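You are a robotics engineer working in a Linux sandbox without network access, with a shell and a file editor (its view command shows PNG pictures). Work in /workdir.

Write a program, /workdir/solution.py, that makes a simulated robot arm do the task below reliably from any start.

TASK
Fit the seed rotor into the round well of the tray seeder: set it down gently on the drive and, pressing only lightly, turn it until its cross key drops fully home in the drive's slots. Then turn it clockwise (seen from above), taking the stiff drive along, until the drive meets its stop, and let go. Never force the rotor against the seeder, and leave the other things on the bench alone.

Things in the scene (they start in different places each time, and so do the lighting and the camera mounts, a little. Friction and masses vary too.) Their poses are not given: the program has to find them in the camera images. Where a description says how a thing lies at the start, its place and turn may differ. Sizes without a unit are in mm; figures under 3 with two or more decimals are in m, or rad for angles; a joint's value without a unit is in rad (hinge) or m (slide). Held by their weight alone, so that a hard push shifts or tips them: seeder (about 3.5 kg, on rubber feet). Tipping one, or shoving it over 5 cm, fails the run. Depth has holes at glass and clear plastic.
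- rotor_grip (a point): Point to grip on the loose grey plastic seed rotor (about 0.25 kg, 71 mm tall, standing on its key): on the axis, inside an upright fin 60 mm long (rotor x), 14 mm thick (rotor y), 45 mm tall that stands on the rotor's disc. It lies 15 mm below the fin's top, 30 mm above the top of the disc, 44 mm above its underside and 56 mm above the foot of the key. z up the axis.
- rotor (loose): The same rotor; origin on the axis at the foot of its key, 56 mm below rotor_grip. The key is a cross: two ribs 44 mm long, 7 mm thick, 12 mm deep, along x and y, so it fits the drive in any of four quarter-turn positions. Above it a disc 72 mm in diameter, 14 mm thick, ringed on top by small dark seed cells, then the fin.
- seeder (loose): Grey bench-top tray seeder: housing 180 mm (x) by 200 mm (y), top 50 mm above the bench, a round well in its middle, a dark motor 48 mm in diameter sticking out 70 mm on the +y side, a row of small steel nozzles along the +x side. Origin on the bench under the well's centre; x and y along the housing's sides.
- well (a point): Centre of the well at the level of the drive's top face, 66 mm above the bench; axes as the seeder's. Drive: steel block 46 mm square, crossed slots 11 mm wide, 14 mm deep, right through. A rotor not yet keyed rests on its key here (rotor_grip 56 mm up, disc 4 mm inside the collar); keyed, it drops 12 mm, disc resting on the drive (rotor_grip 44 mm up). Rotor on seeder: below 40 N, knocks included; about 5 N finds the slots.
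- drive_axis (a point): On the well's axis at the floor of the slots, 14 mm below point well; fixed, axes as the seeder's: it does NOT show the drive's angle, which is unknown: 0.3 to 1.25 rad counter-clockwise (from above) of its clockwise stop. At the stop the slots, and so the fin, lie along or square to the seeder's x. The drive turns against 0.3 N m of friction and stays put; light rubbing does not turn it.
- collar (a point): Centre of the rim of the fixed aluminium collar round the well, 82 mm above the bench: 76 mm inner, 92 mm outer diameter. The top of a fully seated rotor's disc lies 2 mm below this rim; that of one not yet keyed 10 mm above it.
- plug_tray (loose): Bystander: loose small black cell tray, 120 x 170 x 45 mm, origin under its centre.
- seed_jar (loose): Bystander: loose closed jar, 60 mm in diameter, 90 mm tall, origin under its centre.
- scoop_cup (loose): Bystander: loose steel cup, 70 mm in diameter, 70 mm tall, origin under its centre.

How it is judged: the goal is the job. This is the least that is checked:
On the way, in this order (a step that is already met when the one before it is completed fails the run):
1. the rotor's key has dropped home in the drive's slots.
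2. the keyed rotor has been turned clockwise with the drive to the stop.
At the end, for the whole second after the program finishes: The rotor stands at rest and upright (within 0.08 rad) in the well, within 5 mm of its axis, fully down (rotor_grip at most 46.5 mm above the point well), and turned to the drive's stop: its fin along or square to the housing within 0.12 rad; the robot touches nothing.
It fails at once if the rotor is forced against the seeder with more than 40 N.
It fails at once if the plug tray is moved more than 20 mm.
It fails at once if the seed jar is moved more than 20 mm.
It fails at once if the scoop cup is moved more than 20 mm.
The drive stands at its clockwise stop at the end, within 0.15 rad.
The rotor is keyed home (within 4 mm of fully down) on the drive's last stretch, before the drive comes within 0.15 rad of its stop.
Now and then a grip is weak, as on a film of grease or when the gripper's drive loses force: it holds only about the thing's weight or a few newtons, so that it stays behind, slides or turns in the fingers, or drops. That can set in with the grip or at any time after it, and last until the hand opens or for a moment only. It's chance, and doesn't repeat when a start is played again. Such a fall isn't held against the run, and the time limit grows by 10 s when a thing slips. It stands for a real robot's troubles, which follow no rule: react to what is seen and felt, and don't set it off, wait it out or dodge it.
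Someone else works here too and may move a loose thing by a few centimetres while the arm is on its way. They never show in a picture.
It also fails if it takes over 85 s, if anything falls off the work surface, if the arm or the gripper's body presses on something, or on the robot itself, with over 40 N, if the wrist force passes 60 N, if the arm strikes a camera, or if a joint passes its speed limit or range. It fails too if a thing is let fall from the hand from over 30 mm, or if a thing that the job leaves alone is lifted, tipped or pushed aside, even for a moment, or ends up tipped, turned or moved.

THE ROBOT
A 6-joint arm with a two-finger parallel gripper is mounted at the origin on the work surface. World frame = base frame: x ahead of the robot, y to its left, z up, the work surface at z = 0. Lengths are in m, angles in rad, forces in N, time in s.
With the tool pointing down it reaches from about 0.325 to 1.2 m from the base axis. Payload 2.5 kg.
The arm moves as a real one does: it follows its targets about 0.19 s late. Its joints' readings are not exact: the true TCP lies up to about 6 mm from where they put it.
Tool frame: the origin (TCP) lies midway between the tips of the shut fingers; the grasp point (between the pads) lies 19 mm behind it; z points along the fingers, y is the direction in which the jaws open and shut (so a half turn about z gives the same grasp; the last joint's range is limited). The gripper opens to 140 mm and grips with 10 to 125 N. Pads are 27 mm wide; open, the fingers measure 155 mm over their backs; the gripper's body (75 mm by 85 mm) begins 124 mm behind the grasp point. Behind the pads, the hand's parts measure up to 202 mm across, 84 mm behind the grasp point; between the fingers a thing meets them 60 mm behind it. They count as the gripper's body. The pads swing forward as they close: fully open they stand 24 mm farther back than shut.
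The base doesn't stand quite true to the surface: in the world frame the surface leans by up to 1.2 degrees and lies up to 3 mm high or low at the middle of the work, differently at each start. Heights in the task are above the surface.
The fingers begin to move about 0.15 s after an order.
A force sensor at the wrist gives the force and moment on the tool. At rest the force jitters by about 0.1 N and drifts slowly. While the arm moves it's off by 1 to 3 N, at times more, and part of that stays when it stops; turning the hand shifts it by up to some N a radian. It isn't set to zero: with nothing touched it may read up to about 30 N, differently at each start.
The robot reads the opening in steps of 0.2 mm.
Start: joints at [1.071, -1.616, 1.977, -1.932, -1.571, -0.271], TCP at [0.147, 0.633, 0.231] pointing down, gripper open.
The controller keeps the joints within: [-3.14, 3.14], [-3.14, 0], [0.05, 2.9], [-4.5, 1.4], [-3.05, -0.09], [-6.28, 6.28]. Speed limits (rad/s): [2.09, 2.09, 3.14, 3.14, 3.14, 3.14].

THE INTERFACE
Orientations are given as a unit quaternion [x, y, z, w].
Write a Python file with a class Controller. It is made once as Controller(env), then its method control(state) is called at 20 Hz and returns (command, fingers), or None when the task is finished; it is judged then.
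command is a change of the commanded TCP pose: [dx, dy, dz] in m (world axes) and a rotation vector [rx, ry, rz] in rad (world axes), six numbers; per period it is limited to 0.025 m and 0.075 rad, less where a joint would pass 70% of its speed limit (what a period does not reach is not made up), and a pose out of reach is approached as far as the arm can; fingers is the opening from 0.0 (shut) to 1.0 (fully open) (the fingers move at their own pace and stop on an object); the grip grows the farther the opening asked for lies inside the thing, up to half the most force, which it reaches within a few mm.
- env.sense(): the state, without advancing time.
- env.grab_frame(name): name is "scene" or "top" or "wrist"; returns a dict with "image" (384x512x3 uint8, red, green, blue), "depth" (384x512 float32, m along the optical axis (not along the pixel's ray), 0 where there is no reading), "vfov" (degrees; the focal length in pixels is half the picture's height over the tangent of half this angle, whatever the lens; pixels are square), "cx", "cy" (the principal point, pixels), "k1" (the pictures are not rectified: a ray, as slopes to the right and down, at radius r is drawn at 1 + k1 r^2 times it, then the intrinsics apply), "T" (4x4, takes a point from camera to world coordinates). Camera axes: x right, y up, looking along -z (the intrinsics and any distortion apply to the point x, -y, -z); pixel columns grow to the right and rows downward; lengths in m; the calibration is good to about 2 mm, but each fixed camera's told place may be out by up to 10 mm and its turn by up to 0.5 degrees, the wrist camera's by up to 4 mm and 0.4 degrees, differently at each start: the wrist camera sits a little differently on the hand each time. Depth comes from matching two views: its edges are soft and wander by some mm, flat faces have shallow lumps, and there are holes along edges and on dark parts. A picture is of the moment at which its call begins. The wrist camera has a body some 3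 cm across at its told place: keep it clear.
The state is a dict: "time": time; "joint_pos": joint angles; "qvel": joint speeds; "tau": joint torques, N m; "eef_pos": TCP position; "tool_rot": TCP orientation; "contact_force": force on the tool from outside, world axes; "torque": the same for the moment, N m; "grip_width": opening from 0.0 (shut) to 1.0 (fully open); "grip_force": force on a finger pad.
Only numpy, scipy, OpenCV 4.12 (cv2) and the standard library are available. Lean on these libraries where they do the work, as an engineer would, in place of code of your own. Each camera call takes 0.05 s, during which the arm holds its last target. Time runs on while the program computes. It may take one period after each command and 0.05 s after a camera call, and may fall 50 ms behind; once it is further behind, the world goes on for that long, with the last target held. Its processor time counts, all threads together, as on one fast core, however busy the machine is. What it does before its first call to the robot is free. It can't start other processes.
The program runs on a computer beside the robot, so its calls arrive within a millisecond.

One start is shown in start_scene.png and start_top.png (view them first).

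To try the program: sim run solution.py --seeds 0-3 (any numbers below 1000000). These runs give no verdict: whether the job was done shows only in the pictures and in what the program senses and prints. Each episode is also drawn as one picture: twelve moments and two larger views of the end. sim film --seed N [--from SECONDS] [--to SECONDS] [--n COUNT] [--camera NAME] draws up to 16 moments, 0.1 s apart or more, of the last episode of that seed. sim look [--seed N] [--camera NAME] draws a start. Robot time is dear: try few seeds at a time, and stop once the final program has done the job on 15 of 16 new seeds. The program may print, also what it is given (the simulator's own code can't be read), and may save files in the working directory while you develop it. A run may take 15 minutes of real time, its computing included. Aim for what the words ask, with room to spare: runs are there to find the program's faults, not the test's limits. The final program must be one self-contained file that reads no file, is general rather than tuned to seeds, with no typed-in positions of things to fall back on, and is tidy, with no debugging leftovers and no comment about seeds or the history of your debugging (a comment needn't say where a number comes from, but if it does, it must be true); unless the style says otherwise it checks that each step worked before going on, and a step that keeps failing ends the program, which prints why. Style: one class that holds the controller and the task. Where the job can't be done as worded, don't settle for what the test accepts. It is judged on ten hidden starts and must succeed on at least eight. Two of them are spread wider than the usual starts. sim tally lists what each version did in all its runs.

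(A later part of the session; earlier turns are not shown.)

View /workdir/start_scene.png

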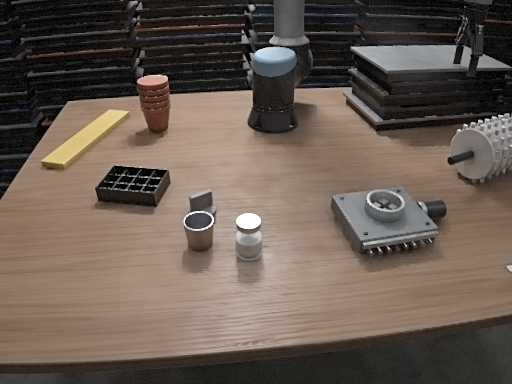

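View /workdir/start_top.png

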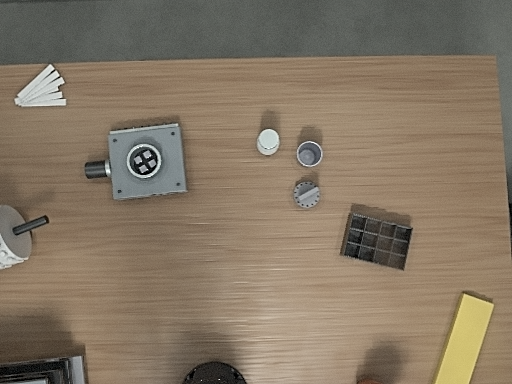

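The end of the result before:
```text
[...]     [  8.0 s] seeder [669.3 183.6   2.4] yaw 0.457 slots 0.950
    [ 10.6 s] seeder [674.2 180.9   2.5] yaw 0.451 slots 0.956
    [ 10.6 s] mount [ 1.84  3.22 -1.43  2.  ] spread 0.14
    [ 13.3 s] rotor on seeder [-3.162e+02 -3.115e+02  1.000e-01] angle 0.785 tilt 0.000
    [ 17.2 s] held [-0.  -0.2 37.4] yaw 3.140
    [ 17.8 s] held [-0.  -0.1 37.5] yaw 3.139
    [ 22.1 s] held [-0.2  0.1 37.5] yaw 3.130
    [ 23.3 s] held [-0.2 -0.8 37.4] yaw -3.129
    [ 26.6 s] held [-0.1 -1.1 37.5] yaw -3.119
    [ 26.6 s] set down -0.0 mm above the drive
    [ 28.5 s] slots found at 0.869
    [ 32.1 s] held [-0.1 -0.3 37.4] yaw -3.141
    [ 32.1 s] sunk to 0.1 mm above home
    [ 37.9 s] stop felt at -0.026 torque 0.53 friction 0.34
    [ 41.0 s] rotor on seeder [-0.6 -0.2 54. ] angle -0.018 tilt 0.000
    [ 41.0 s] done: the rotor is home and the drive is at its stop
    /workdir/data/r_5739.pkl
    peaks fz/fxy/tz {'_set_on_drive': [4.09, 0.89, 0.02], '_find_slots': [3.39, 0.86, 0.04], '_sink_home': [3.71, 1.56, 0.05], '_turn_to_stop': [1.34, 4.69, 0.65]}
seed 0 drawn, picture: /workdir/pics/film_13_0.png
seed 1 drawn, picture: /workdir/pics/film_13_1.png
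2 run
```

```bash
cd /workdir; cat > lg.py <<'E'
import numpy as np, pickle, sys
from numpy.linalg import inv
from scipy.spatial.transform import Rotation as R
np.set_printoptions(precision=2,suppress=True,linewidth=200)
fr,log,lines=pickle.load(open(sys.argv[1],'rb'))
a,b=float(sys.argv[2]),float(sys.argv[3]); k=int(sys.argv[4]) if len(sys.argv)>4 else 2
for l in lines:
    if a<=float(l[1:6])<=b: print(l)
for l in [l for l in log if a<=l['time']<=b][::k]:
    T=np.eye(4); T[:3,:3]=R.from_quat(l['tool_rot']).as_matrix(); T[:3,3]=l['eef_pos']
    P=inv(l['seeder'])@T@(l['held'] if l['held'] is not None else np.eye(4))
    print('%.2f'%l['time'],'/'.join(l['names'][2:] or l['names']),P[:3,3]*1000,'%.3f'%((np.arctan2(P[1,0],P[0,0])+.15)%(np.pi/2)-.15),l['contact_force']-l['fz'],'%.2f'%(l['torque']-l['tz'])[2],'%.3f %.0f'%(l['grip_width'],l['grip_force']))
E
python3 lg.py data/r_5739.pkl 20 39.5 2
```

View /workdir/pics/film_13_1.png

```text
[ 22.0]   rough: misfit 0.0134 collar 0.93 outline 0.88 rise 0.2
[ 22.0]   seeder change [-0.3 -0.6  0.1] -0.003
[ 22.1]   shape: disc 2304 fin 628 share 0.98 tilt 0.005
[ 22.1]   cells: 0.82 shift [-0.1  0.6] 0.009
[ 22.1] held [-0.2  0.1 37.5] yaw 3.130
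[ 23.3]   shape: disc 2361 fin 607 share 0.98 tilt 0.002
[ 23.3]   cells: 0.75 shift [-0.3 -0.5] -0.051
[ 23.3] held [-0.2 -0.8 37.4] yaw -3.129
[ 26.6]   shape: disc 2390 fin 604 share 0.98 tilt 0.002
[ 26.6]   cells: 0.77 shift [-0.2 -0.8] -0.034
[ 26.6] held [-0.1 -1.1 37.5] yaw -3.119
[ 26.6] set down -0.0 mm above the drive
[ 28.5] slots found at 0.869
[ 32.1]   shape: disc 2060 fin 608 share 0.98 tilt 0.003
[ 32.1]   cells: 0.84 shift [ 0.1 -1.2] -0.079
[ 32.1] held [-0.1 -0.3 37.4] yaw -3.141
[ 32.1] sunk to 0.1 mm above home
[ 37.9] stop felt at -0.026 torque 0.53 friction 0.34
20.03 _carry/_move [-215.19 -212.11  104.83] 0.754 [-0.68 -0.11 -2.41] 0.00 0.086 61
20.13 _carry/_move [-200.66 -197.86  104.85] 0.749 [-0.8   0.63 -1.85] -0.00 0.086 61
20.23 _carry/_move [-185.79 -183.23  104.82] 0.743 [ 0.35  1.5  -2.15] -0.00 0.086 61
20.33 _carry/_move [-170.68 -168.4   104.86] 0.738 [ 0.08 -0.23 -2.51] 0.01 0.086 61
20.43 _carry/_move [-155.45 -153.42  104.86] 0.732 [ 0.96  0.86 -3.44] 0.01 0.086 61
20.53 _carry/_move [-140.28 -138.44  104.81] 0.727 [ 0.61  0.69 -1.58] 0.02 0.086 61
20.63 _carry/_move [-125.24 -123.63  104.86] 0.721 [-0.26 -0.64 -2.39] 0.01 0.086 61
20.73 _carry/_move [-110.48 -109.1   104.89] 0.716 [ 0.28  0.12 -2.24] 0.01 0.086 61
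20.83 _carry/_move [-96.13 -94.95 104.88] 0.711 [ 0.03 -0.4  -1.9 ] -0.00 0.086 61
20.93 _carry/_move [-82.29 -81.31 104.88] 0.706 [ 0.43 -0.47 -2.47] 0.01 0.086 61
21.03 _carry/_move [-69.15 -68.29 104.87] 0.701 [ 0.26  0.35 -2.64] 0.00 0.086 61
21.13 _carry/_move [-56.78 -56.06 104.89] 0.696 [-0.07  1.01 -2.98] 0.01 0.086 61
21.23 _carry/_move [-45.32 -44.71 104.87] 0.692 [-0.77  0.27 -2.88] 0.02 0.086 61
21.33 _carry/_move [-34.89 -34.39 104.85] 0.688 [ 0.39  0.6  -2.53] 0.01 0.086 61
21.43 _carry/_move [-25.64 -25.23 104.85] 0.685 [ 0.69  0.25 -2.14] 0.01 0.086 61
21.53 _carry/_move [-17.72 -17.35 104.8 ] 0.682 [-0.07  0.81 -1.84] 0.02 0.086 61
21.63 _carry/_move [-11.17 -10.84 104.8 ] 0.680 [ 0.45  0.23 -2.45] 0.00 0.086 61
21.73 _carry/_move [ -6.17  -5.89 104.78] 0.678 [ 0.52  0.12 -1.44] 0.01 0.086 61
21.83 _carry/_move [ -2.87  -2.58 104.78] 0.677 [ 0.48  0.8  -1.73] 0.01 0.086 61
21.93 _carry/_move [ -1.21  -0.92 104.77] 0.676 [ 0.05  0.39 -2.45] 0.01 0.086 61
22.03 _carry/_move [ -0.54  -0.25 104.77] 0.676 [ 0.09  0.23 -2.7 ] 0.02 0.086 61
22.28 _set_on_drive/_move [ -0.25   0.3  104.79] 0.684 [ 0.19  0.   -2.28] 0.01 0.086 61
22.38 _set_on_drive/_move [ -0.19   0.29 104.27] 0.684 [ 0.17 -0.01 -1.96] 0.02 0.086 61
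22.48 _set_on_drive/_move [ -0.14   0.26 102.49] 0.684 [ 0.31 -0.12 -1.82] 0.02 0.086 61
22.58 _set_on_drive/_move [-0.13  0.22 99.26] 0.684 [ 0.74  0.7  -1.54] 0.02 0.086 61
22.68 _set_on_drive/_move [-0.16  0.19 94.95] 0.684 [ 0.56 -0.13 -1.76] 0.02 0.086 61
22.78 _set_on_drive/_move [-0.17  0.15 90.07] 0.684 [ 0.44  0.25 -1.76] 0.03 0.086 61
22.88 _set_on_drive/_move [-0.2   0.16 85.12] 0.684 [ 0.42  0.62 -2.13] 0.03 0.086 61
22.98 _set_on_drive/_move [-0.22  0.12 80.75] 0.684 [ 0.38  0.11 -1.95] 0.01 0.086 61
23.08 _set_on_drive/_move [-0.27  0.15 77.48] 0.684 [ 0.31  0.94 -2.61] 0.01 0.086 61
23.18 _set_on_drive/_move [-0.27  0.13 75.76] 0.684 [ 0.38  0.31 -2.39] 0.02 0.086 61
23.28 _set_on_drive/_move [-0.24  0.09 75.11] 0.684 [ 0.27  0.41 -2.11] 0.01 0.086 61
23.43 _set_on_drive/_tare [ 0.35 -0.62 74.93] 0.660 [ 0.34  0.26 -2.15] 0.01 0.086 61
23.53 _set_on_drive/_lower [ 0.37 -0.6  74.9 ] 0.660 [ 0.01 -0.02 -0.1 ] -0.00 0.086 61
23.63 _set_on_drive/_lower [ 0.37 -0.64 74.81] 0.660 [-0.09 -0.05 -0.1 ] 0.01 0.086 61
23.73 _set_on_drive/_lower [ 0.39 -0.6  74.56] 0.660 [-0.04  0.01 -0.19] 0.01 0.086 61
23.83 _set_on_drive/_lower [ 0.35 -0.6  74.17] 0.660 [ 0.24 -0.26 -0.03] 0.01 0.086 61
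23.93 _set_on_drive/_lower [ 0.35 -0.6  73.78] 0.660 [ 0.15 -0.09 -0.27] 0.01 0.086 61
24.03 _set_on_drive/_lower [ 0.39 -0.61 73.45] 0.660 [ 0.19  0.05 -0.26] 0.01 0.086 61
24.13 _set_on_drive/_lower [ 0.36 -0.63 73.01] 0.660 [-0.24 -0.06 -0.14] -0.00 0.086 61
24.23 _set_on_drive/_lower [ 0.39 -0.6  72.63] 0.660 [-0.24  0.04 -0.09] -0.00 0.086 61
24.33 _set_on_drive/_lower [ 0.36 -0.59 72.22] 0.660 [-0.15 -0.17 -0.05] -0.01 0.086 61
24.43 _set_on_drive/_lower [ 0.37 -0.6  71.79] 0.660 [-0.39  0.04 -0.19] -0.00 0.086 61
24.53 _set_on_drive/_lower [ 0.36 -0.61 71.41] 0.660 [-0.2   0.16 -0.28] 0.00 0.086 61
24.63 _set_on_drive/_lower [ 0.37 -0.6  71.02] 0.660 [-0.09  0.12 -0.29] 0.02 0.086 61
24.73 _set_on_drive/_lower [ 0.36 -0.6  70.62] 0.660 [ 0.05  0.26 -0.13] -0.02 0.086 61
24.83 _set_on_drive/_lower [ 0.38 -0.61 70.22] 0.660 [-0.2   0.14 -0.17] -0.00 0.086 61
24.93 _set_on_drive/_lower [ 0.38 -0.6  69.83] 0.660 [ 0.01  0.06 -0.18] 0.00 0.086 61
25.03 _set_on_drive/_lower [ 0.36 -0.58 69.4 ] 0.660 [ 0.14 -0.04 -0.18] 0.00 0.086 61
25.13 _set_on_drive/_lower [ 0.36 -0.59 68.99] 0.660 [ 0.13  0.24 -0.03] 0.01 0.086 61
25.23 _set_on_drive/_lower [ 0.36 -0.61 68.61] 0.660 [-0.03  0.13  0.12] -0.01 0.086 61
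25.33 _set_on_drive/_lower [ 0.36 -0.64 68.24] 0.660 [0.08 0.2  0.02] 0.01 0.086 61
25.43 _set_on_drive/_lower [ 0.37 -0.6  67.86] 0.660 [-0.02  0.06  0.14] -0.00 0.086 61
25.53 _set_on_drive/_lower [ 0.37 -0.59 67.58] 0.660 [ 0.11  0.09 -0.24] 0.00 0.086 61
25.63 _set_on_drive/_lower [ 0.35 -0.6  67.36] 0.660 [-0.   -0.01 -0.07] -0.01 0.086 61
25.73 _set_on_drive/_lower [ 0.38 -0.61 67.16] 0.660 [ 0.24  0.04 -0.13] 0.00 0.086 61
25.83 _set_on_drive/_lower [ 0.37 -0.6  66.95] 0.660 [0.13 0.15 0.04] -0.00 0.086 61
25.93 _set_on_drive/_lower [ 0.39 -0.59 66.76] 0.660 [ 0.05  0.34 -0.03] -0.00 0.086 61
26.03 _set_on_drive/_lower [ 0.37 -0.6  66.56] 0.660 [ 0.11 -0.01 -0.01] 0.01 0.086 61
26.13 _set_on_drive/_lower [ 0.36 -0.59 66.34] 0.660 [-0.1  -0.08 -0.34] -0.00 0.086 61
26.23 _set_on_drive/_lower [ 0.38 -0.62 66.16] 0.660 [ 0.1  -0.07 -0.03] -0.01 0.086 61
26.33 _set_on_drive/_lower [ 0.46 -0.65 66.06] 0.660 [-0.17  0.03  2.1 ] 0.00 0.086 61
26.43 _set_on_drive/_lower/_wait [ 0.58 -0.7  66.01] 0.660 [-0.86 -0.22  4.09] 0.00 0.086 61
26.53 _set_on_drive/_lower/_wait [ 0.6  -0.72 66.03] 0.660 [-0.66 -0.27  2.96] 0.01 0.086 61
26.68 _find_slots [ 0.66 -0.96 65.99] 0.651 [ 0.15 -0.07  1.89] -0.01 0.086 61
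26.78 _find_slots [ 0.63 -0.97 65.97] 0.658 [-0.03 -0.21  2.  ] -0.01 0.086 61
26.88 _find_slots [ 0.64 -1.   65.97] 0.676 [-0.07 -0.01  2.05] -0.00 0.086 61
26.98 _find_slots [ 0.64 -0.99 65.95] 0.694 [-0.28  0.02  2.08] -0.01 0.086 61
27.08 _find_slots [ 0.69 -0.97 65.97] 0.708 [-0.13 -0.31  2.5 ] -0.01 0.086 61
27.18 _find_slots [ 0.69 -0.99 65.95] 0.721 [-0.34 -0.46  2.45] -0.02 0.086 61
27.28 _find_slots [ 0.68 -1.   65.92] 0.733 [-0.39 -0.37  2.42] -0.02 0.086 61
27.38 _find_slots [ 0.69 -1.   65.9 ] 0.746 [-0.34  0.15  2.83] -0.03 0.086 61
27.48 _find_slots [ 0.69 -0.99 65.91] 0.758 [-0.5  -0.34  2.81] -0.02 0.086 61
27.58 _find_slots [ 0.7  -1.   65.89] 0.770 [-0.7   0.01  3.11] -0.03 0.086 61
27.68 _find_slots [ 0.68 -0.99 65.84] 0.782 [-0.49 -0.42  3.39] -0.04 0.086 61
27.78 _find_slots [ 0.7  -0.98 65.85] 0.794 [-0.73 -0.1   3.16] -0.04 0.086 61
27.88 _find_slots [ 0.67 -0.99 65.79] 0.806 [-0.43 -0.14  2.51] -0.03 0.086 61
27.98 _find_slots [ 0.63 -0.98 65.73] 0.818 [-0.49 -0.17  2.23] -0.03 0.086 61
28.08 _find_slots [ 0.62 -0.97 65.69] 0.830 [-0.13 -0.33  2.  ] -0.03 0.086 61
28.18 _find_slots [ 0.57 -0.95 65.63] 0.842 [-0.39 -0.17  1.17] -0.03 0.086 61
28.28 _find_slots [ 0.55 -0.89 65.5 ] 0.853 [ 0.14 -0.4  -0.06] -0.02 0.086 61
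28.38 _find_slots [ 0.48 -0.88 65.35] 0.862 [-0.08 -0.79 -0.13] -0.02 0.086 61
28.48 _find_slots [ 0.46 -0.87 65.22] 0.869 [-0.24 -0.55  0.04] -0.02 0.086 61
28.58 _sink_home/_lower [ 0.44 -0.88 65.05] 0.874 [-0.3  -0.58 -0.17] -0.02 0.086 61
28.68 _sink_home/_lower [ 0.45 -0.89 64.88] 0.878 [-0.46 -0.19 -0.33] -0.03 0.086 61
28.78 _sink_home/_lower [ 0.46 -0.88 64.57] 0.880 [-0.12 -0.32 -0.14] -0.04 0.086 61
28.88 _sink_home/_lower [ 0.47 -0.87 64.22] 0.881 [-0.33 -0.33 -0.19] -0.03 0.086 61
28.98 _sink_home/_lower [ 0.43 -0.87 63.79] 0.881 [-0.27 -0.12 -0.37] -0.03 0.086 61
29.08 _sink_home/_lower [ 0.45 -0.88 63.4 ] 0.881 [-0.12 -0.12 -0.25] -0.02 0.086 61
29.18 _sink_home/_lower [ 0.45 -0.88 63.01] 0.881 [-0.29  0.2  -0.24] -0.01 0.086 61
29.28 _sink_home/_lower [ 0.44 -0.87 62.6 ] 0.881 [-0.3   0.05 -0.33] -0.03 0.086 61
29.38 _sink_home/_lower [ 0.47 -0.88 62.21] 0.881 [-0.48 -0.04 -0.13] -0.02 0.086 61
29.48 _sink_home/_lower [ 0.47 -0.88 61.82] 0.881 [-0.46 -0.04 -0.1 ] -0.04 0.086 61
29.58 _sink_home/_lower [ 0.44 -0.88 61.4 ] 0.881 [-0.19 -0.24 -0.1 ] -0.03 0.086 61
29.68 _sink_home/_lower [ 0.44 -0.87 61.01] 0.881 [-0.16 -0.09 -0.19] -0.02 0.086 61
29.78 _sink_home/_lower [ 0.45 -0.87 60.62] 0.881 [-0.6  -0.22 -0.14] -0.04 0.086 61
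29.88 _sink_home/_lower [ 0.44 -0.87 60.22] 0.881 [-0.44 -0.23 -0.21] -0.03 0.086 61
29.98 _sink_home/_lower [ 0.44 -0.85 59.79] 0.881 [-0.38 -0.25 -0.23] -0.04 0.086 61
30.08 _sink_home/_lower [ 0.45 -0.89 59.41] 0.881 [-0.65 -0.36  0.05] -0.04 0.086 61
30.18 _sink_home/_lower [ 0.45 -0.88 59.02] 0.881 [-0.79 -0.12 -0.23] -0.02 0.086 61
30.28 _sink_home/_lower [ 0.45 -0.88 58.61] 0.881 [-0.54 -0.11 -0.2 ] -0.03 0.086 61
30.38 _sink_home/_lower [ 0.46 -0.88 58.22] 0.881 [-0.5   0.11 -0.01] -0.04 0.086 61
30.48 _sink_home/_lower [ 0.45 -0.87 57.82] 0.881 [-0.24  0.28 -0.17] -0.03 0.086 61
30.58 _sink_home/_lower [ 0.44 -0.88 57.4 ] 0.881 [-0.19  0.16  0.01] -0.03 0.086 61
30.68 _sink_home/_lower [ 0.47 -0.88 57.04] 0.881 [-0.32  0.32 -0.1 ] -0.04 0.086 61
30.78 _sink_home/_lower [ 0.47 -0.87 56.63] 0.881 [-0.57  0.18 -0.01] -0.03 0.086 61
30.88 _sink_home/_lower [ 0.43 -0.85 56.19] 0.881 [-0.29 -0.02  0.07] -0.02 0.086 61
30.98 _sink_home/_lower [ 0.45 -0.88 55.86] 0.881 [-0.13 -0.27 -0.11] -0.03 0.086 61
31.08 _sink_home/_lower [ 0.46 -0.86 55.59] 0.881 [-0.21 -0.08 -0.3 ] -0.02 0.086 61
31.18 _sink_home/_lower [ 0.43 -0.85 55.34] 0.881 [-0.35 -0.06 -0.16] -0.04 0.086 61
31.28 _sink_home/_lower [ 0.45 -0.84 55.16] 0.881 [-0.44 -0.34 -0.06] -0.02 0.086 61
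31.38 _sink_home/_lower [ 0.47 -0.88 54.97] 0.881 [-0.45 -0.46 -0.08] -0.03 0.086 61
31.48 _sink_home/_lower [ 0.46 -0.87 54.74] 0.881 [-0.51 -0.22  0.03] -0.02 0.086 61
31.58 _sink_home/_lower [ 0.44 -0.88 54.54] 0.881 [-0.61 -0.42 -0.12] -0.02 0.086 61
31.68 _sink_home/_lower [ 0.44 -0.86 54.33] 0.881 [-0.69 -0.33 -0.23] -0.05 0.086 61
31.78 _sink_home/_lower [ 0.46 -0.87 54.15] 0.881 [-0.71 -0.2  -0.08] -0.04 0.086 61
31.88 _sink_home/_lower [ 0.49 -0.91 54.01] 0.881 [-1.29 -0.42  1.76] -0.04 0.086 61
31.98 _sink_home/_lower/_wait [ 0.62 -0.98 53.96] 0.881 [-1.48 -0.28  3.71] -0.04 0.086 61
32.08 _sink_home/_lower/_wait [ 0.65 -0.94 53.99] 0.881 [-1.04 -0.17  2.46] -0.04 0.086 61
32.23 _turn_to_stop/_ease_off/_wait [ 0.01 -0.45 54.05] 0.903 [-0.44 -0.13  1.34] -0.04 0.086 61
32.33 _turn_to_stop/_ease_off/_wait [-0.11 -0.42 54.15] 0.903 [-0.75 -0.16 -0.1 ] -0.05 0.086 61
32.43 _turn_to_stop/_ease_off/_wait [-0.18 -0.38 54.28] 0.903 [-0.88  0.06 -0.06] -0.04 0.086 61
32.53 _turn_to_stop [-0.2  -0.38 54.36] 0.903 [-0.91 -0.09  0.  ] -0.05 0.086 61
32.63 _turn_to_stop [-0.17 -0.37 54.4 ] 0.902 [-0.89 -0.18  0.01] -0.03 0.086 61
32.73 _turn_to_stop [-0.17 -0.39 54.4 ] 0.896 [-0.93 -0.38  0.23] -0.04 0.086 61
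32.83 _turn_to_stop [-0.14 -0.4  54.45] 0.885 [-0.19 -0.35 -0.2 ] -0.02 0.085 61
32.93 _turn_to_stop [-0.01 -0.43 54.51] 0.872 [1.   0.63 0.01] 0.04 0.085 61
33.03 _turn_to_stop [ 0.14 -0.4  54.57] 0.858 [ 2.    1.53 -0.61] 0.09 0.085 61
33.13 _turn_to_stop [ 0.3  -0.38 54.66] 0.843 [ 2.86  1.8  -1.45] 0.28 0.085 61
33.23 _turn_to_stop [ 0.28 -0.36 54.64] 0.827 [ 2.9   1.92 -0.66] 0.26 0.085 61
33.33 _turn_to_stop [ 0.3  -0.38 54.66] 0.807 [ 3.22  1.83 -0.87] 0.28 0.085 61
33.43 _turn_to_stop [ 0.27 -0.36 54.62] 0.779 [ 2.81  2.52 -1.11] 0.28 0.085 61
33.53 _turn_to_stop [ 0.3  -0.39 54.67] 0.746 [ 2.28  2.51 -1.14] 0.27 0.085 61
33.63 _turn_to_stop [ 0.31 -0.38 54.67] 0.708 [ 3.39  1.91 -0.63] 0.29 0.085 61
33.73 _turn_to_stop [ 0.31 -0.4  54.65] 0.669 [ 3.07  2.35 -1.18] 0.29 0.085 61
33.83 _turn_to_stop [ 0.31 -0.37 54.66] 0.629 [ 3.55  2.44 -1.31] 0.29 0.085 61
33.93 _turn_to_stop [ 0.31 -0.38 54.65] 0.589 [ 3.13  1.99 -0.77] 0.30 0.085 61
34.03 _turn_to_stop [ 0.31 -0.37 54.65] 0.550 [ 3.46  1.86 -1.47] 0.32 0.085 61
34.13 _turn_to_stop [ 0.31 -0.39 54.68] 0.509 [ 3.46  2.12 -1.3 ] 0.32 0.085 61
34.23 _turn_to_stop [ 0.32 -0.37 54.65] 0.470 [ 3.42  1.81 -0.83] 0.31 0.085 61
34.33 _turn_to_stop [ 0.29 -0.38 54.63] 0.429 [ 3.28  1.6  -0.92] 0.33 0.085 61
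34.43 _turn_to_stop [ 0.3  -0.39 54.65] 0.389 [ 3.7   1.93 -1.22] 0.32 0.085 61
34.53 _turn_to_stop [ 0.27 -0.38 54.63] 0.349 [ 3.95  2.52 -0.86] 0.33 0.085 61
34.63 _turn_to_stop [ 0.29 -0.36 54.67] 0.310 [ 3.77  2.11 -0.23] 0.33 0.085 61
34.73 _turn_to_stop [ 0.28 -0.41 54.64] 0.269 [ 3.67  1.83 -1.33] 0.34 0.085 61
34.83 _turn_to_stop [ 0.3  -0.41 54.65] 0.229 [ 3.85  1.88 -1.08] 0.34 0.085 61
34.93 _turn_to_stop [ 0.31 -0.41 54.67] 0.190 [ 3.97  1.39 -0.58] 0.35 0.085 61
35.03 _turn_to_stop [ 0.31 -0.4  54.66] 0.153 [ 3.93  1.51 -0.93] 0.34 0.085 61
35.13 _turn_to_stop [ 0.29 -0.4  54.62] 0.120 [ 3.9   1.98 -0.5 ] 0.34 0.085 61
35.23 _turn_to_stop [ 0.28 -0.42 54.65] 0.093 [ 3.45  1.86 -0.67] 0.33 0.085 61
35.33 _turn_to_stop [ 0.3  -0.41 54.65] 0.070 [ 4.   1.6 -0.8] 0.34 0.085 61
35.43 _turn_to_stop [ 0.32 -0.44 54.69] 0.052 [ 3.81  1.95 -0.42] 0.34 0.085 61
35.53 _turn_to_stop [ 0.32 -0.42 54.67] 0.038 [ 4.01  1.57 -0.65] 0.32 0.085 61
35.63 _turn_to_stop [ 0.3  -0.4  54.66] 0.027 [ 4.12  1.52 -0.81] 0.33 0.085 61
35.73 _turn_to_stop [ 0.3  -0.41 54.67] 0.018 [ 3.74  1.77 -0.54] 0.34 0.085 61
35.83 _turn_to_stop [ 0.3  -0.42 54.66] 0.011 [ 3.66  2.2  -0.49] 0.34 0.085 61
35.93 _turn_to_stop [ 0.3  -0.42 54.65] 0.004 [ 3.77  1.81 -0.21] 0.34 0.085 61
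36.03 _turn_to_stop [ 0.31 -0.38 54.65] -0.002 [ 3.61  1.84 -0.31] 0.34 0.085 61
36.13 _turn_to_stop [ 0.3  -0.41 54.65] -0.008 [ 3.7   1.77 -0.44] 0.35 0.085 61
36.23 _turn_to_stop [ 0.31 -0.42 54.66] -0.014 [ 3.63  1.83 -0.41] 0.33 0.085 61
36.33 _turn_to_stop [ 0.31 -0.42 54.64] -0.020 [ 3.52  1.66 -0.51] 0.34 0.085 61
36.43 _turn_to_stop [ 0.32 -0.38 54.65] -0.026 [ 3.71  1.45 -0.47] 0.34 0.085 61
36.53 _turn_to_stop [ 0.33 -0.42 54.68] -0.032 [ 3.76  1.76 -0.73] 0.33 0.085 61
36.63 _turn_to_stop [ 0.32 -0.42 54.67] -0.038 [ 3.63  1.66 -0.62] 0.34 0.085 61
36.73 _turn_to_stop [ 0.33 -0.43 54.66] -0.044 [ 3.8   1.58 -0.45] 0.34 0.085 61
36.83 _turn_to_stop [ 0.32 -0.43 54.67] -0.050 [ 3.65  1.28 -0.64] 0.34 0.085 61
36.93 _turn_to_stop [ 0.29 -0.44 54.66] -0.056 [ 3.81  1.57 -0.28] 0.35 0.085 61
37.03 _turn_to_stop [ 0.31 -0.4  54.64] -0.062 [ 3.8   1.21 -0.3 ] 0.35 0.085 61
37.13 _turn_to_stop [ 0.3  -0.42 54.65] -0.068 [ 3.79  1.5  -0.54] 0.35 0.085 61
37.23 _turn_to_stop [ 0.3  -0.45 54.66] -0.074 [ 3.69  1.42 -0.46] 0.34 0.085 61
37.33 _turn_to_stop [ 0.3  -0.42 54.65] -0.080 [ 3.83  1.67 -0.45] 0.34 0.085 61
37.43 _turn_to_stop [ 0.31 -0.44 54.66] -0.086 [ 4.04  1.72 -0.39] 0.34 0.085 61
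37.53 _turn_to_stop [ 0.32 -0.43 54.67] -0.092 [ 4.03  1.6  -0.42] 0.34 0.085 61
37.63 _turn_to_stop [ 0.32 -0.42 54.65] -0.098 [ 4.05  1.71 -0.4 ] 0.35 0.085 61
37.73 _turn_to_stop [ 0.33 -0.44 54.67] -0.104 [ 3.91  1.8  -0.48] 0.32 0.085 61
37.83 _turn_to_stop [ 0.34 -0.44 54.68] -0.110 [ 3.76  1.45 -0.22] 0.36 0.085 61
37.93 _turn_to_stop [ 0.33 -0.43 54.65] -0.116 [ 3.7   1.72 -0.35] 0.53 0.085 61
38.03 _turn_to_stop/_spin [ 0.34 -0.42 54.65] -0.120 [ 3.84  1.46 -0.38] 0.65 0.085 61
38.13 _turn_to_stop/_spin [ 0.34 -0.43 54.66] -0.110 [ 3.89  1.37 -0.21] 0.28 0.085 61
38.23 _turn_to_stop/_spin [ 0.25 -0.45 54.62] -0.089 [ 2.85  0.76 -0.15] 0.07 0.085 61
38.33 _turn_to_stop/_wait [-0.01 -0.39 54.47] -0.063 [ 1.12 -0.42  0.09] 0.06 0.085 61
38.43 _turn_to_stop/_wait [-0.09 -0.36 54.39] -0.041 [ 1.07 -0.12  0.01] 0.06 0.085 61
38.53 _turn_to_stop/_wait [-0.08 -0.37 54.39] -0.032 [1.17 0.02 0.01] 0.04 0.085 61
38.63 _task/_release [-0.07 -0.4  54.42] -0.028 [ 1.16  0.12 -0.13] 0.06 0.085 61
38.73 _task/_release [-0.06 -0.39 54.42] -0.027 [1.18 0.12 0.12] 0.05 0.085 61
38.83 _task/_release [-0.07 -0.37 54.42] -0.026 [1.17 0.13 0.12] 0.05 0.096 18
38.93 _task/_release [ 0.1  -0.47 54.59] -0.026 [1.22 0.23 2.33] 0.05 0.125 0
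39.03 _task/_release [ 0.12 -0.49 54.64] -0.026 [1.15 0.2  2.3 ] 0.05 0.211 0
39.13 _task/_release [ 0.12 -0.49 54.64] -0.026 [1.18 0.09 2.29] 0.05 0.299 0
39.23 _move [ 0.07 -0.23 92.13] -0.025 [1.16 0.28 2.02] 0.04 0.299 0
39.33 _move [-0.08 -0.15 93.78] -0.025 [0.69 0.73 1.39] 0.04 0.299 0
39.43 _move [-0.11 -0.15 99.31] -0.025 [0.74 0.31 1.2 ] 0.04 0.299 0
```

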